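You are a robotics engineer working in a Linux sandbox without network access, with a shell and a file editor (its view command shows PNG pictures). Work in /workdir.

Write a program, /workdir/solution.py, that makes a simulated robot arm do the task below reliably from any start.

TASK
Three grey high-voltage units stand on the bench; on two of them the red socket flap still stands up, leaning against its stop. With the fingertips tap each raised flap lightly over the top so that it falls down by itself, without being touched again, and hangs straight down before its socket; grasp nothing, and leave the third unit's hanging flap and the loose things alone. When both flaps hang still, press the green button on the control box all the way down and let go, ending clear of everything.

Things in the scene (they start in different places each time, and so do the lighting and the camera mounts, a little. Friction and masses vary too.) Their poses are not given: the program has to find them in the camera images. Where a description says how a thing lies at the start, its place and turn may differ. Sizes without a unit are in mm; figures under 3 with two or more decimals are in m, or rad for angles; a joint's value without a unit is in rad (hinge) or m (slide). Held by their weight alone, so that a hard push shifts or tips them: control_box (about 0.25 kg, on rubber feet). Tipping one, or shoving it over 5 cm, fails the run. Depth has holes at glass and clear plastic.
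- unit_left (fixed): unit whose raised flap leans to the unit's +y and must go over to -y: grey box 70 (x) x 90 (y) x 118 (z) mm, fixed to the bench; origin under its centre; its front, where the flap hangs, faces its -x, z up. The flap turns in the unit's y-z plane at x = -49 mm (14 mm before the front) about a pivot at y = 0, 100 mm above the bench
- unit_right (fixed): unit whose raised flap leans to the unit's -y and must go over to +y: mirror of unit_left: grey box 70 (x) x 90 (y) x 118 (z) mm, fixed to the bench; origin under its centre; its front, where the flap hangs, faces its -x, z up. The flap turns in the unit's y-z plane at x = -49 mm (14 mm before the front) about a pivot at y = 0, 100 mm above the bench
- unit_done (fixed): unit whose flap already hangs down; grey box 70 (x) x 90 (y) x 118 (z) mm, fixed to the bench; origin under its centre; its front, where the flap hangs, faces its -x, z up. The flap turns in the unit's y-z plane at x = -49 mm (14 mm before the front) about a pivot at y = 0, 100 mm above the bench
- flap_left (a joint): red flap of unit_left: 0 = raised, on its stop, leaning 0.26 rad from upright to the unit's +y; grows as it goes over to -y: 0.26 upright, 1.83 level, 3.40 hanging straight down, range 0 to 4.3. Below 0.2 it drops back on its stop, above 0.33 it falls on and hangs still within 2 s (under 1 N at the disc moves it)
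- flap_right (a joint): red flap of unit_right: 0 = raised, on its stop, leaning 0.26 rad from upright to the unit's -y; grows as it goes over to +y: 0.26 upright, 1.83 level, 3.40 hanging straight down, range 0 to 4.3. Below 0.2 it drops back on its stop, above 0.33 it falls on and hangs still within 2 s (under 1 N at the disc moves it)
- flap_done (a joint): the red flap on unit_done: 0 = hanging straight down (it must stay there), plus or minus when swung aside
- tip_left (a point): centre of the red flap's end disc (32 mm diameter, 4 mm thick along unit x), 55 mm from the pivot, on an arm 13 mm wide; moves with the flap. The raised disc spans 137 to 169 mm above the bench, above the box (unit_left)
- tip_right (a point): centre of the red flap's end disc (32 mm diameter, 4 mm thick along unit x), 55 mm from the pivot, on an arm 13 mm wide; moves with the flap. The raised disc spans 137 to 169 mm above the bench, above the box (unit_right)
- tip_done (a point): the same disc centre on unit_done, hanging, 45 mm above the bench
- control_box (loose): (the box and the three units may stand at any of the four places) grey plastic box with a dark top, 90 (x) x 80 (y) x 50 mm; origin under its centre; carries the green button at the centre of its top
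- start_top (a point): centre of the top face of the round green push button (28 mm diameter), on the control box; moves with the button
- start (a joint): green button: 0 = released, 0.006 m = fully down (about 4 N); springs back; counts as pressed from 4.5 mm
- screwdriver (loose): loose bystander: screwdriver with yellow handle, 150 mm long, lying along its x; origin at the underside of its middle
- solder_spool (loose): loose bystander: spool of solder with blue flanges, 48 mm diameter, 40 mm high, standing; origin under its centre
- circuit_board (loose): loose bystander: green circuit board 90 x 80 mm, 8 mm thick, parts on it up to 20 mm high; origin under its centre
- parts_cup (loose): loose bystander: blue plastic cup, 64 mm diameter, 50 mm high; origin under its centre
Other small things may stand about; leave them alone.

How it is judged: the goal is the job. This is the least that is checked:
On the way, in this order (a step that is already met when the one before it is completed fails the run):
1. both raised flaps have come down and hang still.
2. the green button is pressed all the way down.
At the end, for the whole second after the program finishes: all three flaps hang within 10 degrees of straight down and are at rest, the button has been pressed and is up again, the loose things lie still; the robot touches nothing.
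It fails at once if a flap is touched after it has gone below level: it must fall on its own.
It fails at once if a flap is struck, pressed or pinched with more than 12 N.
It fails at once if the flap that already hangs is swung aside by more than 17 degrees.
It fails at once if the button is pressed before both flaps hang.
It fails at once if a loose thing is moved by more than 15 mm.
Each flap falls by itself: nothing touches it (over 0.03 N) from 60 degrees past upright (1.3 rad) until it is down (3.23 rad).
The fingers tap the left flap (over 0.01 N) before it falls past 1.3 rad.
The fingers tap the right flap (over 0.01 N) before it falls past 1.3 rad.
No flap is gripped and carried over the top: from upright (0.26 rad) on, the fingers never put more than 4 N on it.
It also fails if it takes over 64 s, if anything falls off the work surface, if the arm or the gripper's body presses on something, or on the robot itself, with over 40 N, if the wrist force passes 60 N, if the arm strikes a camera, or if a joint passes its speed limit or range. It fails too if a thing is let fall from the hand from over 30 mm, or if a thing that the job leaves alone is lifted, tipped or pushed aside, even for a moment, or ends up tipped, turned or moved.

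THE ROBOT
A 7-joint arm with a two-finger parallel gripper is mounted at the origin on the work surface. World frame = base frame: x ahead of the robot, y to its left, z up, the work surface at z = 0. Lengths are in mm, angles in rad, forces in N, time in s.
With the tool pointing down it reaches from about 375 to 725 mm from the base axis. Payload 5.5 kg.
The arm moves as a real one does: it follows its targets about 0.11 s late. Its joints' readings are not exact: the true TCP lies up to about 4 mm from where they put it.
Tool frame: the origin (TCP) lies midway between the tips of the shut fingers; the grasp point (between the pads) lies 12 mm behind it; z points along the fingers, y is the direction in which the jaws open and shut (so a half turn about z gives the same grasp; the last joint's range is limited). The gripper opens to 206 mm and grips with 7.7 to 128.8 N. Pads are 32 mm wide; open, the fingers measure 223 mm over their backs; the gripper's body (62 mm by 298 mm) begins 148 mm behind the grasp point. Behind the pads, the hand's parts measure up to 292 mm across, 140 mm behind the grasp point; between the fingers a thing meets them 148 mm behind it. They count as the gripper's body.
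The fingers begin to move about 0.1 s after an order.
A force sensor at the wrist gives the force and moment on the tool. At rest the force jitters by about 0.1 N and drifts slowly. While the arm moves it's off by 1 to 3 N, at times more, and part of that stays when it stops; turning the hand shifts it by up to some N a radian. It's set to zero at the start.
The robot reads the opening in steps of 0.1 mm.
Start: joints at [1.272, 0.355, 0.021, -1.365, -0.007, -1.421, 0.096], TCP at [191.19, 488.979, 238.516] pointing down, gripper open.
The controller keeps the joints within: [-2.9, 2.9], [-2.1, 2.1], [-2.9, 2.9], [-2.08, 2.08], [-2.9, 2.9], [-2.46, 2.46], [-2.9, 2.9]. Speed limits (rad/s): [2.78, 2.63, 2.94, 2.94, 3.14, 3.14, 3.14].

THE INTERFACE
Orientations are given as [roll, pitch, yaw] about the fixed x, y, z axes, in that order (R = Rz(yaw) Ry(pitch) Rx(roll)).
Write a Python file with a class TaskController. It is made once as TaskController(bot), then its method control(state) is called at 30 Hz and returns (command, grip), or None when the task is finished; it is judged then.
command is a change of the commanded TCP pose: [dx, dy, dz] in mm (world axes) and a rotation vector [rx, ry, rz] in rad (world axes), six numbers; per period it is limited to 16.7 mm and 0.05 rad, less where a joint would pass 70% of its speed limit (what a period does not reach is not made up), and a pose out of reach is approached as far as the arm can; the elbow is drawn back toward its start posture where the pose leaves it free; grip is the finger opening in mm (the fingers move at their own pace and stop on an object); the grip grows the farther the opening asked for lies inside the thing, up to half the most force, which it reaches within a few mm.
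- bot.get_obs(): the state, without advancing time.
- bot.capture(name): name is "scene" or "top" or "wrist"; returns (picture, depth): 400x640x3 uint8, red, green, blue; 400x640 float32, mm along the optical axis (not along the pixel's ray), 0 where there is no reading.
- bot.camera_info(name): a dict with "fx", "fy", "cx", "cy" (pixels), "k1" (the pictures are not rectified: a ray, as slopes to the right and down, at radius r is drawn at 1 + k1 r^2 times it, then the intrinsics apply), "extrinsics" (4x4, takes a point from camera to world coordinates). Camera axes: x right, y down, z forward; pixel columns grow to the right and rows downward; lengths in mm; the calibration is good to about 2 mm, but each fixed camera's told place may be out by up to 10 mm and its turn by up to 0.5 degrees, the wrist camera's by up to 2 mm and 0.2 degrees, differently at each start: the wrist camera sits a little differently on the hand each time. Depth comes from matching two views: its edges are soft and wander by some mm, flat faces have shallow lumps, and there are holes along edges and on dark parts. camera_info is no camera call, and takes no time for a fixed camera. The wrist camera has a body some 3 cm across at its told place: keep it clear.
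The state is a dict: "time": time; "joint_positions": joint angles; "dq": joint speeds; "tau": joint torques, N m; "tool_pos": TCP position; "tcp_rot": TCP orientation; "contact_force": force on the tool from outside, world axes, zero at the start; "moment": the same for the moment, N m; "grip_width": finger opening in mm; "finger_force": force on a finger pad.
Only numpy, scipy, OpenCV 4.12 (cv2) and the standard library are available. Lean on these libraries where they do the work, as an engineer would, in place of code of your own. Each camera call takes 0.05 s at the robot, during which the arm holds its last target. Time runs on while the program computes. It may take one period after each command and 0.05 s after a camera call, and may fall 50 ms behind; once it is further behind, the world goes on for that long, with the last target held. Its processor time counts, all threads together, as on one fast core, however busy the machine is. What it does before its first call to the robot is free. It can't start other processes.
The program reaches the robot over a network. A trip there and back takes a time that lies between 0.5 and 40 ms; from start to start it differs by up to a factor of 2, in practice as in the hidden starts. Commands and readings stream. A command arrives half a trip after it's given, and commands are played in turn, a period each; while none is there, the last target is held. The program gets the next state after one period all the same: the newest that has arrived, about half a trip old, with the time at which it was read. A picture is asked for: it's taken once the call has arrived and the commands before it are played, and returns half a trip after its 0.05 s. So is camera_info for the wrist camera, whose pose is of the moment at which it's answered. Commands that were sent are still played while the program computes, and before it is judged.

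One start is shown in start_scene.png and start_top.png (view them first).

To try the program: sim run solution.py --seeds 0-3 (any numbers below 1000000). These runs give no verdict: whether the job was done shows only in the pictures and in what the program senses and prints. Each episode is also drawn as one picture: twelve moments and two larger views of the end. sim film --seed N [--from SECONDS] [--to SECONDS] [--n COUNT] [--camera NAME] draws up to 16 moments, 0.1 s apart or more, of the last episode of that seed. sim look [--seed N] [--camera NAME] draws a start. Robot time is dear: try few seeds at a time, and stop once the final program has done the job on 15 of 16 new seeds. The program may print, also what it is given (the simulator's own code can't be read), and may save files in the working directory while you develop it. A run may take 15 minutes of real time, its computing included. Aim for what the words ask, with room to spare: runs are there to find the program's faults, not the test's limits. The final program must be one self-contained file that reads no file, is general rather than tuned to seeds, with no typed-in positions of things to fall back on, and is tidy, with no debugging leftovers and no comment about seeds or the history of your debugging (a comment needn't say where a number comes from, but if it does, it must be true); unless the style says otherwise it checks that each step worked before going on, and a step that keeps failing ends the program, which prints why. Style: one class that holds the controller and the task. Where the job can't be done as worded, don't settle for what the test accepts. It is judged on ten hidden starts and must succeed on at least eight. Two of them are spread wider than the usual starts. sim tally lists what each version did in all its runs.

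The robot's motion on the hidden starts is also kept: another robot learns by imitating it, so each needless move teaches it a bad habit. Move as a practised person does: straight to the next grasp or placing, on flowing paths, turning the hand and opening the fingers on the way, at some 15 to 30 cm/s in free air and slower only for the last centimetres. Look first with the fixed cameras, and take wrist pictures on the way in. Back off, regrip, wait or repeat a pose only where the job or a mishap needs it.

View /workdir/start_scene.png

View /workdir/start_top.png

```bash
cd /workdir; ls -la; sim --help; sim run --help; sim look --help; sim film --help; nproc; python3 -V
```

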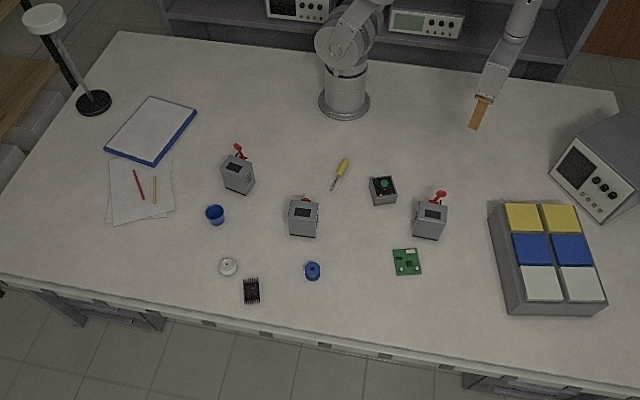

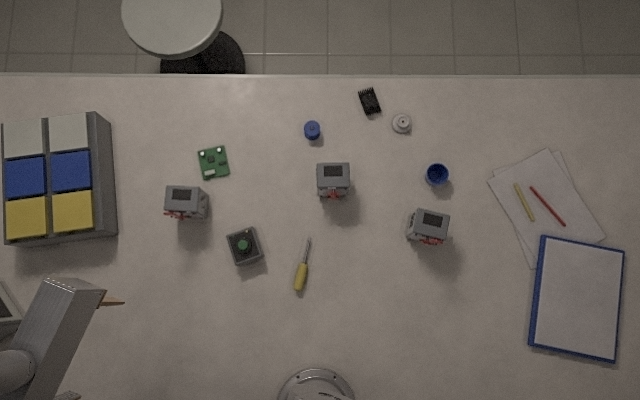

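```text
total 680
drwxr-xr-x  3 agent agent   4096 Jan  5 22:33 .
drwxr-xr-x 23 root  root    4096 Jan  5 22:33 ..
drwxr-xr-x  2 agent agent   4096 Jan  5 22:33 pics
-rw-r--r--  1 agent agent 360119 Jan  1  1970 start_scene.png
-rw-r--r--  1 agent agent 319556 Jan  1  1970 start_top.png
usage: sim [-h] {run,look,film,tally} ...

positional arguments:
  {run,look,film,tally}

options:
  -h, --help            show this help message and exit
usage: sim run [-h] [--seeds SEEDS] [--film] program

positional arguments:
  program

options:
  -h, --help     show this help message and exit
  --seeds SEEDS
  --film
usage: sim look [-h] [--seed SEED] [--camera CAMERA]

options:
  -h, --help       show this help message and exit
  --seed SEED
  --camera CAMERA
usage: sim film [-h] [--seed SEED] [--from START] [--to STOP] [--n N]
                [--camera CAMERA]

options:
  -h, --help       show this help message and exit
  --seed SEED
  --from START
  --to STOP
  --n N
  --camera CAMERA
4
Python 3.13.15
```

```bash
cd /workdir; mkdir -p data; cat > grab.py <<'E'
import numpy as np, pickle, os, time
class TaskController:
    def __init__(s, bot):
        d={'obs':bot.get_obs()}
        for n in ('scene','top','wrist'):
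            d[n]=(*bot.capture(n), bot.camera_info(n))
        name='data/g_%d.pkl'%int(abs(d['top'][2]['extrinsics'][0][3])*1000)
        pickle.dump(d,open('/workdir/'+name,'wb')); print(name)
        np.set_printoptions(precision=3,suppress=True)
        print(d['obs'])
        for n in ('scene','top','wrist'): print(n,d[n][2])
    def control(s,st): return None
E
sim run grab.py --seeds 0-7; ls data pics
```

```text
seed 0: ran (1.48 s)
  peaks (forces smoothed over 0.04 s; joint_speed as a share of its limit): {'wrist_N': 0.08, 'joint_speed': 0.0}
  printed:
    data/g_318375.pkl
    {'time': 0.0, 'joint_positions': array([ 1.272,  0.355,  0.021, -1.366, -0.007, -1.422,  0.096]), 'dq': array([-0.001, -0.   , -0.001, -0.   ,  0.   ,  0.001,  0.   ]), 'tau': array([ -0.022, -73.526,  -3.62 ,  37.933,  -2.173,   0.04 ,   0.021]), 'tool_pos': array([191.015, 488.609, 238.104]), 'tcp_rot': array([-3.142,  0.001,  1.198]), 'contact_force': array([0., 0., 0.]), 'moment': array([-0.002, -0.001, -0.002]), 'finger_force': 0.0, 'grip_width': 205.547}
    scene {'fx': 429.60010383528555, 'fy': 429.60010383528555, 'cx': 321.4821332183021, 'cy': 193.4791944212426, 'k1': -0.03542566326752434, 'extrinsics': array([[  -0.169,    0.816,   -0.553, 1320.784],
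           [   0.986,    0.145,   -0.087,  116.28 ],
           [   0.009,   -0.56 ,   -0.828, 1280.345],
           [   0.   ,    0.   ,    0.   ,    1.   ]])}
    top {'fx': 468.015976189512, 'fy': 468.015976189512, 'cx': 321.2754882572024, 'cy': 200.96251590801927, 'k1': 0.018861768340835826, 'extrinsics': array([[  -0.01 ,   -0.98 ,    0.197,  318.376],
           [  -1.   ,    0.01 ,   -0.003,  -23.047],
           [   0.001,   -0.197,   -0.98 , 1308.954],
           [   0.   ,    0.   ,    0.   ,    1.   ]])}
    wrist {'fx': 409.3831250965213, 'fy': 409.3831250965213, 'cx': 320.75250278122815, 'cy': 191.49527550074524, 'k1': -0.00040872481756615633, 'extrinsics': array([[  0.931,  -0.358,  -0.073, 228.86 ],
           [ -0.365,  -0.912,  -0.186, 553.3  ],
           [  0.   ,   0.2  ,  -0.98 , 494.036],
           [  0.   ,   0.   ,   0.   ,   1.   ]])}
seed 1: ran (1.48 s)
  peaks (forces smoothed over 0.04 s; joint_speed as a share of its limit): {'wrist_N': 0.08, 'joint_speed': 0.0}
  printed:
    data/g_295033.pkl
    {'time': 0.0, 'joint_positions': array([ 1.273,  0.355,  0.021, -1.366, -0.007, -1.421,  0.095]), 'dq': array([-0.001, -0.   ,  0.001,  0.001,  0.   ,  0.001,  0.001]), 'tau': array([ -0.019, -73.503,  -3.609,  37.96 ,  -2.153,   0.049,   0.021]), 'tool_pos': array([191.016, 488.612, 238.099]), 'tcp_rot': array([-3.142,  0.001,  1.198]), 'contact_force': array([0., 0., 0.]), 'moment': array([ 0.002, -0.006,  0.002]), 'finger_force': 0.0, 'grip_width': 205.547}
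    scene {'fx': 429.60010383528555, 'fy': 429.60010383528555, 'cx': 321.4821332183021, 'cy': 193.4791944212426, 'k1': -0.03542566326752434, 'extrinsics': array([[  -0.135,    0.816,   -0.563, 1325.716],
           [   0.991,    0.115,   -0.071,   93.778],
           [   0.007,   -0.567,   -0.824, 1239.698],
           [   0.   ,    0.   ,    0.   ,    1.   ]])}
    top {'fx': 468.015976189512, 'fy': 468.015976189512, 'cx': 321.2754882572024, 'cy': 200.96251590801927, 'k1': 0.018861768340835826, 'extrinsics': array([[  -0.04 ,   -0.978,    0.204,  295.034],
           [  -0.999,    0.041,    0.002,  -11.284],
           [  -0.011,   -0.204,   -0.979, 1327.49 ],
           [   0.   ,    0.   ,    0.   ,    1.   ]])}
    wrist {'fx': 409.3831250965213, 'fy': 409.3831250965213, 'cx': 320.75250278122815, 'cy': 191.49527550074524, 'k1': -0.00040872481756615633, 'extrinsics': array([[  0.931,  -0.358,  -0.073, 228.858],
           [ -0.365,  -0.912,  -0.186, 553.301],
           [  0.   ,   0.2  ,  -0.98 , 494.036],
           [  0.   ,   0.   ,   0.   ,   1.   ]])}
seed 2: ran (1.48 s)
  peaks (forces smoothed over 0.04 s; joint_speed as a share of its limit): {'wrist_N': 0.08, 'joint_speed': 0.0}
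  printed:
    data/g_309807.pkl
    {'time': 0.0, 'joint_positions': array([ 1.273,  0.355,  0.021, -1.366, -0.007, -1.421,  0.096]), 'dq': array([ 0.001,  0.   ,  0.   , -0.001,  0.   ,  0.   ,  0.   ]), 'tau': array([ -0.022, -73.524,  -3.643,  37.932,  -2.167,   0.042,  -0.004]), 'tool_pos': array([191.015, 488.62 , 238.101]), 'tcp_rot': array([-3.142,  0.001,  1.198]), 'contact_force': array([0., 0., 0.]), 'moment': array([ 0.001,  0.003, -0.002]), 'finger_force': 0.0, 'grip_width': 205.547}
    scene {'fx': 429.60010383528555, 'fy': 429.60010383528555, 'cx': 321.4821332183021, 'cy': 193.4791944212426, 'k1': -0.03542566326752434, 'extrinsics': array([[  -0.169,    0.814,   -0.556, 1338.212],
           [   0.986,    0.134,   -0.103,  127.047],
           [  -0.009,   -0.565,   -0.825, 1261.227],
           [   0.   ,    0.   ,    0.   ,    1.   ]])}
    top {'fx': 468.015976189512, 'fy': 468.015976189512, 'cx': 321.2754882572024, 'cy': 200.96251590801927, 'k1': 0.018861768340835826, 'extrinsics': array([[  -0.106,   -0.974,    0.202,  309.807],
           [  -0.994,    0.103,   -0.023,    3.278],
           [   0.001,   -0.203,   -0.979, 1338.838],
           [   0.   ,    0.   ,    0.   ,    1.   ]])}
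    wrist {'fx': 409.3831250965213, 'fy': 409.3831250965213, 'cx': 320.75250278122815, 'cy': 191.49527550074524, 'k1': -0.00040872481756615633, 'extrinsics': array([[  0.931,  -0.358,  -0.073, 228.856],
           [ -0.365,  -0.912,  -0.186, 553.3  ],
           [  0.   ,   0.2  ,  -0.98 , 494.037],
           [  0.   ,   0.   ,   0.   ,   1.   ]])}
seed 3: ran (1.48 s)
  peaks (forces smoothed over 0.04 s; joint_speed as a share of its limit): {'wrist_N': 0.08, 'joint_speed': 0.0}
  printed:
    data/g_323422.pkl
    {'time': 0.0, 'joint_positions': array([ 1.273,  0.355,  0.021, -1.366, -0.007, -1.422,  0.096]), 'dq': array([ 0.,  0., -0., -0., -0., -0.,  0.]), 'tau': array([  0.001, -73.515,  -3.631,  37.911,  -2.167,   0.055,   0.026]), 'tool_pos': array([191.012, 488.614, 238.101]), 'tcp_rot': array([-3.142,  0.001,  1.198]), 'contact_force': array([0., 0., 0.]), 'moment': array([-0.002, -0.002, -0.003]), 'finger_force': 0.0, 'grip_width': 205.547}
    scene {'fx': 429.60010383528555, 'fy': 429.60010383528555, 'cx': 321.4821332183021, 'cy': 193.4791944212426, 'k1': -0.03542566326752434, 'extrinsics': array([[  -0.164,    0.817,   -0.553, 1339.336],
           [   0.987,    0.132,   -0.097,  111.123],
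           [  -0.006,   -0.562,   -0.827, 1263.713],
           [   0.   ,    0.   ,    0.   ,    1.   ]])}
    top {'fx': 468.015976189512, 'fy': 468.015976189512, 'cx': 321.2754882572024, 'cy': 200.96251590801927, 'k1': 0.018861768340835826, 'extrinsics': array([[   0.023,   -0.985,    0.172,  323.423],
           [  -1.   ,   -0.022,    0.007,  -12.472],
           [  -0.003,   -0.173,   -0.985, 1336.682],
           [   0.   ,    0.   ,    0.   ,    1.   ]])}
    wrist {'fx': 409.3831250965213, 'fy': 409.3831250965213, 'cx': 320.75250278122815, 'cy': 191.49527550074524, 'k1': -0.00040872481756615633, 'extrinsics': array([[  0.931,  -0.358,  -0.073, 228.859],
           [ -0.365,  -0.912,  -0.186, 553.3  ],
           [  0.   ,   0.2  ,  -0.98 , 494.036],
           [  0.   ,   0.   ,   0.   ,   1.   ]])}
seed 4: ran (1.5 s)
  peaks (forces smoothed over 0.04 s; joint_speed as a share of its limit): {'wrist_N': 0.08, 'joint_speed': 0.0}
  printed:
    data/g_298402.pkl
    {'time': 0.0, 'joint_positions': array([ 1.273,  0.355,  0.021, -1.366, -0.007, -1.422,  0.095]), 'dq': array([-0., -0., -0.,  0.,  0., -0.,  0.]), 'tau': array([ -0.014, -73.543,  -3.639,  37.937,  -2.178,   0.072,  -0.009]), 'tool_pos': array([191.015, 488.617, 238.102]), 'tcp_rot': array([-3.142,  0.001,  1.198]), 'contact_force': array([0., 0., 0.]), 'moment': array([ 0.006, -0.005,  0.007]), 'finger_force': 0.0, 'grip_width': 205.547}
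    scene {'fx': 429.60010383528555, 'fy': 429.60010383528555, 'cx': 321.4821332183021, 'cy': 193.4791944212426, 'k1': -0.03542566326752434, 'extrinsics': array([[  -0.153,    0.805,   -0.574, 1335.577],
           [   0.988,    0.121,   -0.094,  134.901],
           [  -0.006,   -0.581,   -0.814, 1267.215],
           [   0.   ,    0.   ,    0.   ,    1.   ]])}
    top {'fx': 468.015976189512, 'fy': 468.015976189512, 'cx': 321.2754882572024, 'cy': 200.96251590801927, 'k1': 0.018861768340835826, 'extrinsics': array([[   0.085,   -0.975,    0.207,  298.402],
           [  -0.996,   -0.083,    0.017,  -24.192],
           [   0.001,   -0.207,   -0.978, 1326.812],
           [   0.   ,    0.   ,    0.   ,    1.   ]])}
    wrist {'fx': 409.3831250965213, 'fy': 409.3831250965213, 'cx': 320.75250278122815, 'cy': 191.49527550074524, 'k1': -0.00040872481756615633, 'extrinsics': array([[  0.931,  -0.358,  -0.073, 228.858],
           [ -0.365,  -0.912,  -0.186, 553.301],
           [  0.   ,   0.2  ,  -0.98 , 494.036],
           [  0.   ,   0.   ,   0.   ,   1.   ]])}
seed 5: ran (1.48 s)
  peaks (forces smoothed over 0.04 s; joint_speed as a share of its limit): {'wrist_N': 0.08, 'joint_speed': 0.0}
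  printed:
    data/g_308880.pkl
    {'time': 0.0, 'joint_positions': array([ 1.273,  0.355,  0.021, -1.366, -0.007, -1.422,  0.095]), 'dq': array([-0.   , -0.001,  0.   , -0.   ,  0.   , -0.001, -0.   ]), 'tau': array([ -0.005, -73.549,  -3.618,  37.901,  -2.182,   0.036,   0.031]), 'tool_pos': array([191.011, 488.605, 238.1  ]), 'tcp_rot': array([-3.142,  0.001,  1.198]), 'contact_force': array([0., 0., 0.]), 'moment': array([-0.001,  0.001,  0.002]), 'finger_force': 0.0, 'grip_width': 205.547}
    scene {'fx': 429.60010383528555, 'fy': 429.60010383528555, 'cx': 321.4821332183021, 'cy': 193.4791944212426, 'k1': -0.03542566326752434, 'extrinsics': array([[  -0.184,    0.813,   -0.553, 1329.133],
           [   0.983,    0.157,   -0.096,  105.886],
           [   0.009,   -0.561,   -0.828, 1266.063],
           [   0.   ,    0.   ,    0.   ,    1.   ]])}
    top {'fx': 468.015976189512, 'fy': 468.015976189512, 'cx': 321.2754882572024, 'cy': 200.96251590801927, 'k1': 0.018861768340835826, 'extrinsics': array([[  -0.019,   -0.981,    0.193,  308.88 ],
           [  -1.   ,    0.015,   -0.018,   -1.345],
           [   0.015,   -0.194,   -0.981, 1316.674],
           [   0.   ,    0.   ,    0.   ,    1.   ]])}
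    wrist {'fx': 409.3831250965213, 'fy': 409.3831250965213, 'cx': 320.75250278122815, 'cy': 191.49527550074524, 'k1': -0.00040872481756615633, 'extrinsics': array([[  0.931,  -0.358,  -0.073, 228.857],
           [ -0.365,  -0.912,  -0.186, 553.299],
           [  0.   ,   0.2  ,  -0.98 , 494.037],
           [  0.   ,   0.   ,   0.   ,   1.   ]])}
seed 6: ran (1.48 s)
  peaks (forces smoothed over 0.04 s; joint_speed as a share of its limit): {'wrist_N': 0.08, 'joint_speed': 0.0}
  printed:
    data/g_333985.pkl
    {'time': 0.0, 'joint_positions': array([ 1.272,  0.355,  0.021, -1.366, -0.007, -1.421,  0.095]), 'dq': array([ 0., -0., -0.,  0.,  0., -0.,  0.]), 'tau': array([  0.005, -73.505,  -3.619,  37.937,  -2.192,   0.053,   0.005]), 'tool_pos': array([191.025, 488.613, 238.104]), 'tcp_rot': array([-3.142,  0.001,  1.198]), 'contact_force': array([0., 0., 0.]), 'moment': array([0.003, 0.001, 0.001]), 'finger_force': 0.0, 'grip_width': 205.547}
    scene {'fx': 429.60010383528555, 'fy': 429.60010383528555, 'cx': 321.4821332183021, 'cy': 193.4791944212426, 'k1': -0.03542566326752434, 'extrinsics': array([[  -0.151,    0.821,   -0.551, 1323.668],
           [   0.988,    0.128,   -0.081,  112.12 ],
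           [   0.003,   -0.557,   -0.831, 1272.786],
           [   0.   ,    0.   ,    0.   ,    1.   ]])}
    top {'fx': 468.015976189512, 'fy': 468.015976189512, 'cx': 321.2754882572024, 'cy': 200.96251590801927, 'k1': 0.018861768340835826, 'extrinsics': array([[   0.012,   -0.983,    0.184,  333.986],
           [  -1.   ,   -0.012,   -0.001,  -26.298],
           [   0.004,   -0.184,   -0.983, 1321.874],
           [   0.   ,    0.   ,    0.   ,    1.   ]])}
    wrist {'fx': 409.3831250965213, 'fy': 409.3831250965213, 'cx': 320.75250278122815, 'cy': 191.49527550074524, 'k1': -0.00040872481756615633, 'extrinsics': array([[  0.931,  -0.358,  -0.073, 228.859],
           [ -0.365,  -0.912,  -0.186, 553.301],
           [  0.   ,   0.2  ,  -0.98 , 494.036],
           [  0.   ,   0.   ,   0.   ,   1.   ]])}
seed 7: ran (1.47 s)
  peaks (forces smoothed over 0.04 s; joint_speed as a share of its limit): {'wrist_N': 0.08, 'joint_speed': 0.0}
  printed:
    data/g_293123.pkl
    {'time': 0.0, 'joint_positions': array([ 1.272,  0.355,  0.021, -1.366, -0.007, -1.422,  0.095]), 'dq': array([ 0.   ,  0.   ,  0.001, -0.   ,  0.   ,  0.   , -0.   ]), 'tau': array([  0.025, -73.54 ,  -3.657,  37.958,  -2.18 ,   0.015,   0.023]), 'tool_pos': array([191.016, 488.602, 238.096]), 'tcp_rot': array([-3.142,  0.001,  1.198]), 'contact_force': array([0., 0., 0.]), 'moment': array([-0.003,  0.002,  0.006]), 'finger_force': 0.0, 'grip_width': 205.547}
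    scene {'fx': 429.60010383528555, 'fy': 429.60010383528555, 'cx': 321.4821332183021, 'cy': 193.4791944212426, 'k1': -0.03542566326752434, 'extrinsics': array([[  -0.14 ,    0.818,   -0.558, 1312.04 ],
           [   0.99 ,    0.108,   -0.09 ,  104.131],
           [  -0.013,   -0.565,   -0.825, 1239.948],
           [   0.   ,    0.   ,    0.   ,    1.   ]])}
    top {'fx': 468.015976189512, 'fy': 468.015976189512, 'cx': 321.2754882572024, 'cy': 200.96251590801927, 'k1': 0.018861768340835826, 'extrinsics': array([[   0.108,   -0.971,    0.213,  293.123],
           [  -0.994,   -0.107,    0.017,  -22.253],
           [   0.007,   -0.214,   -0.977, 1311.285],
           [   0.   ,    0.   ,    0.   ,    1.   ]])}
    wrist {'fx': 409.3831250965213, 'fy': 409.3831250965213, 'cx': 320.75250278122815, 'cy': 191.49527550074524, 'k1': -0.00040872481756615633, 'extrinsics': array([[  0.931,  -0.358,  -0.073, 228.857],
           [ -0.365,  -0.912,  -0.186, 553.303],
           [  0.   ,   0.2  ,  -0.98 , 494.037],
           [  0.   ,   0.   ,   0.   ,   1.   ]])}
8 run
data:
g_293123.pkl
g_295033.pkl
g_298402.pkl
g_308880.pkl
g_309807.pkl
g_318375.pkl
g_323422.pkl
g_333985.pkl

pics:
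```

```bash
cd /workdir/data; i=0; for n in 318375 295033 309807 323422 298402 308880 333985 293123; do mv g_$n.pkl s$i.pkl; i=$((i+1)); done; cd ..
cat > v.py <<'E'
import pickle,numpy as np,cv2
D=[pickle.load(open(f'data/s{i}.pkl','rb')) for i in range(8)]
for n in ('scene','top'):
    im=np.vstack([np.hstack([D[2*r+c][n][0] for c in range(2)]) for r in range(4)])
    cv2.imwrite(f'pics/{n}.png',im[...,::-1])
d=D[0]
rows=[]
for n,(x,y) in (('scene',(200,130)),('top',(150,140))):
    im,z,_=d[n]; a=im[y:y+130,x:x+320]; z=z[y:y+130,x:x+320]
    lo,hi=np.percentile(z[z>0],[0.1,99.9]); zc=cv2.applyColorMap(np.clip((z-lo)/(hi-lo)*255,0,255).astype('u1'),cv2.COLORMAP_TURBO); zc[z==0]=0
    rows+=[a[...,::-1],zc]
cv2.imwrite('pics/zoom.png',cv2.resize(np.vstack(rows),None,fx=4,fy=4,interpolation=0))
cv2.imwrite('pics/w.png',d['wrist'][0][...,::-1])
E
python3 v.py
```

View /workdir/pics/scene.png

View /workdir/pics/top.png

View /workdir/pics/zoom.png

View /workdir/pics/w.png

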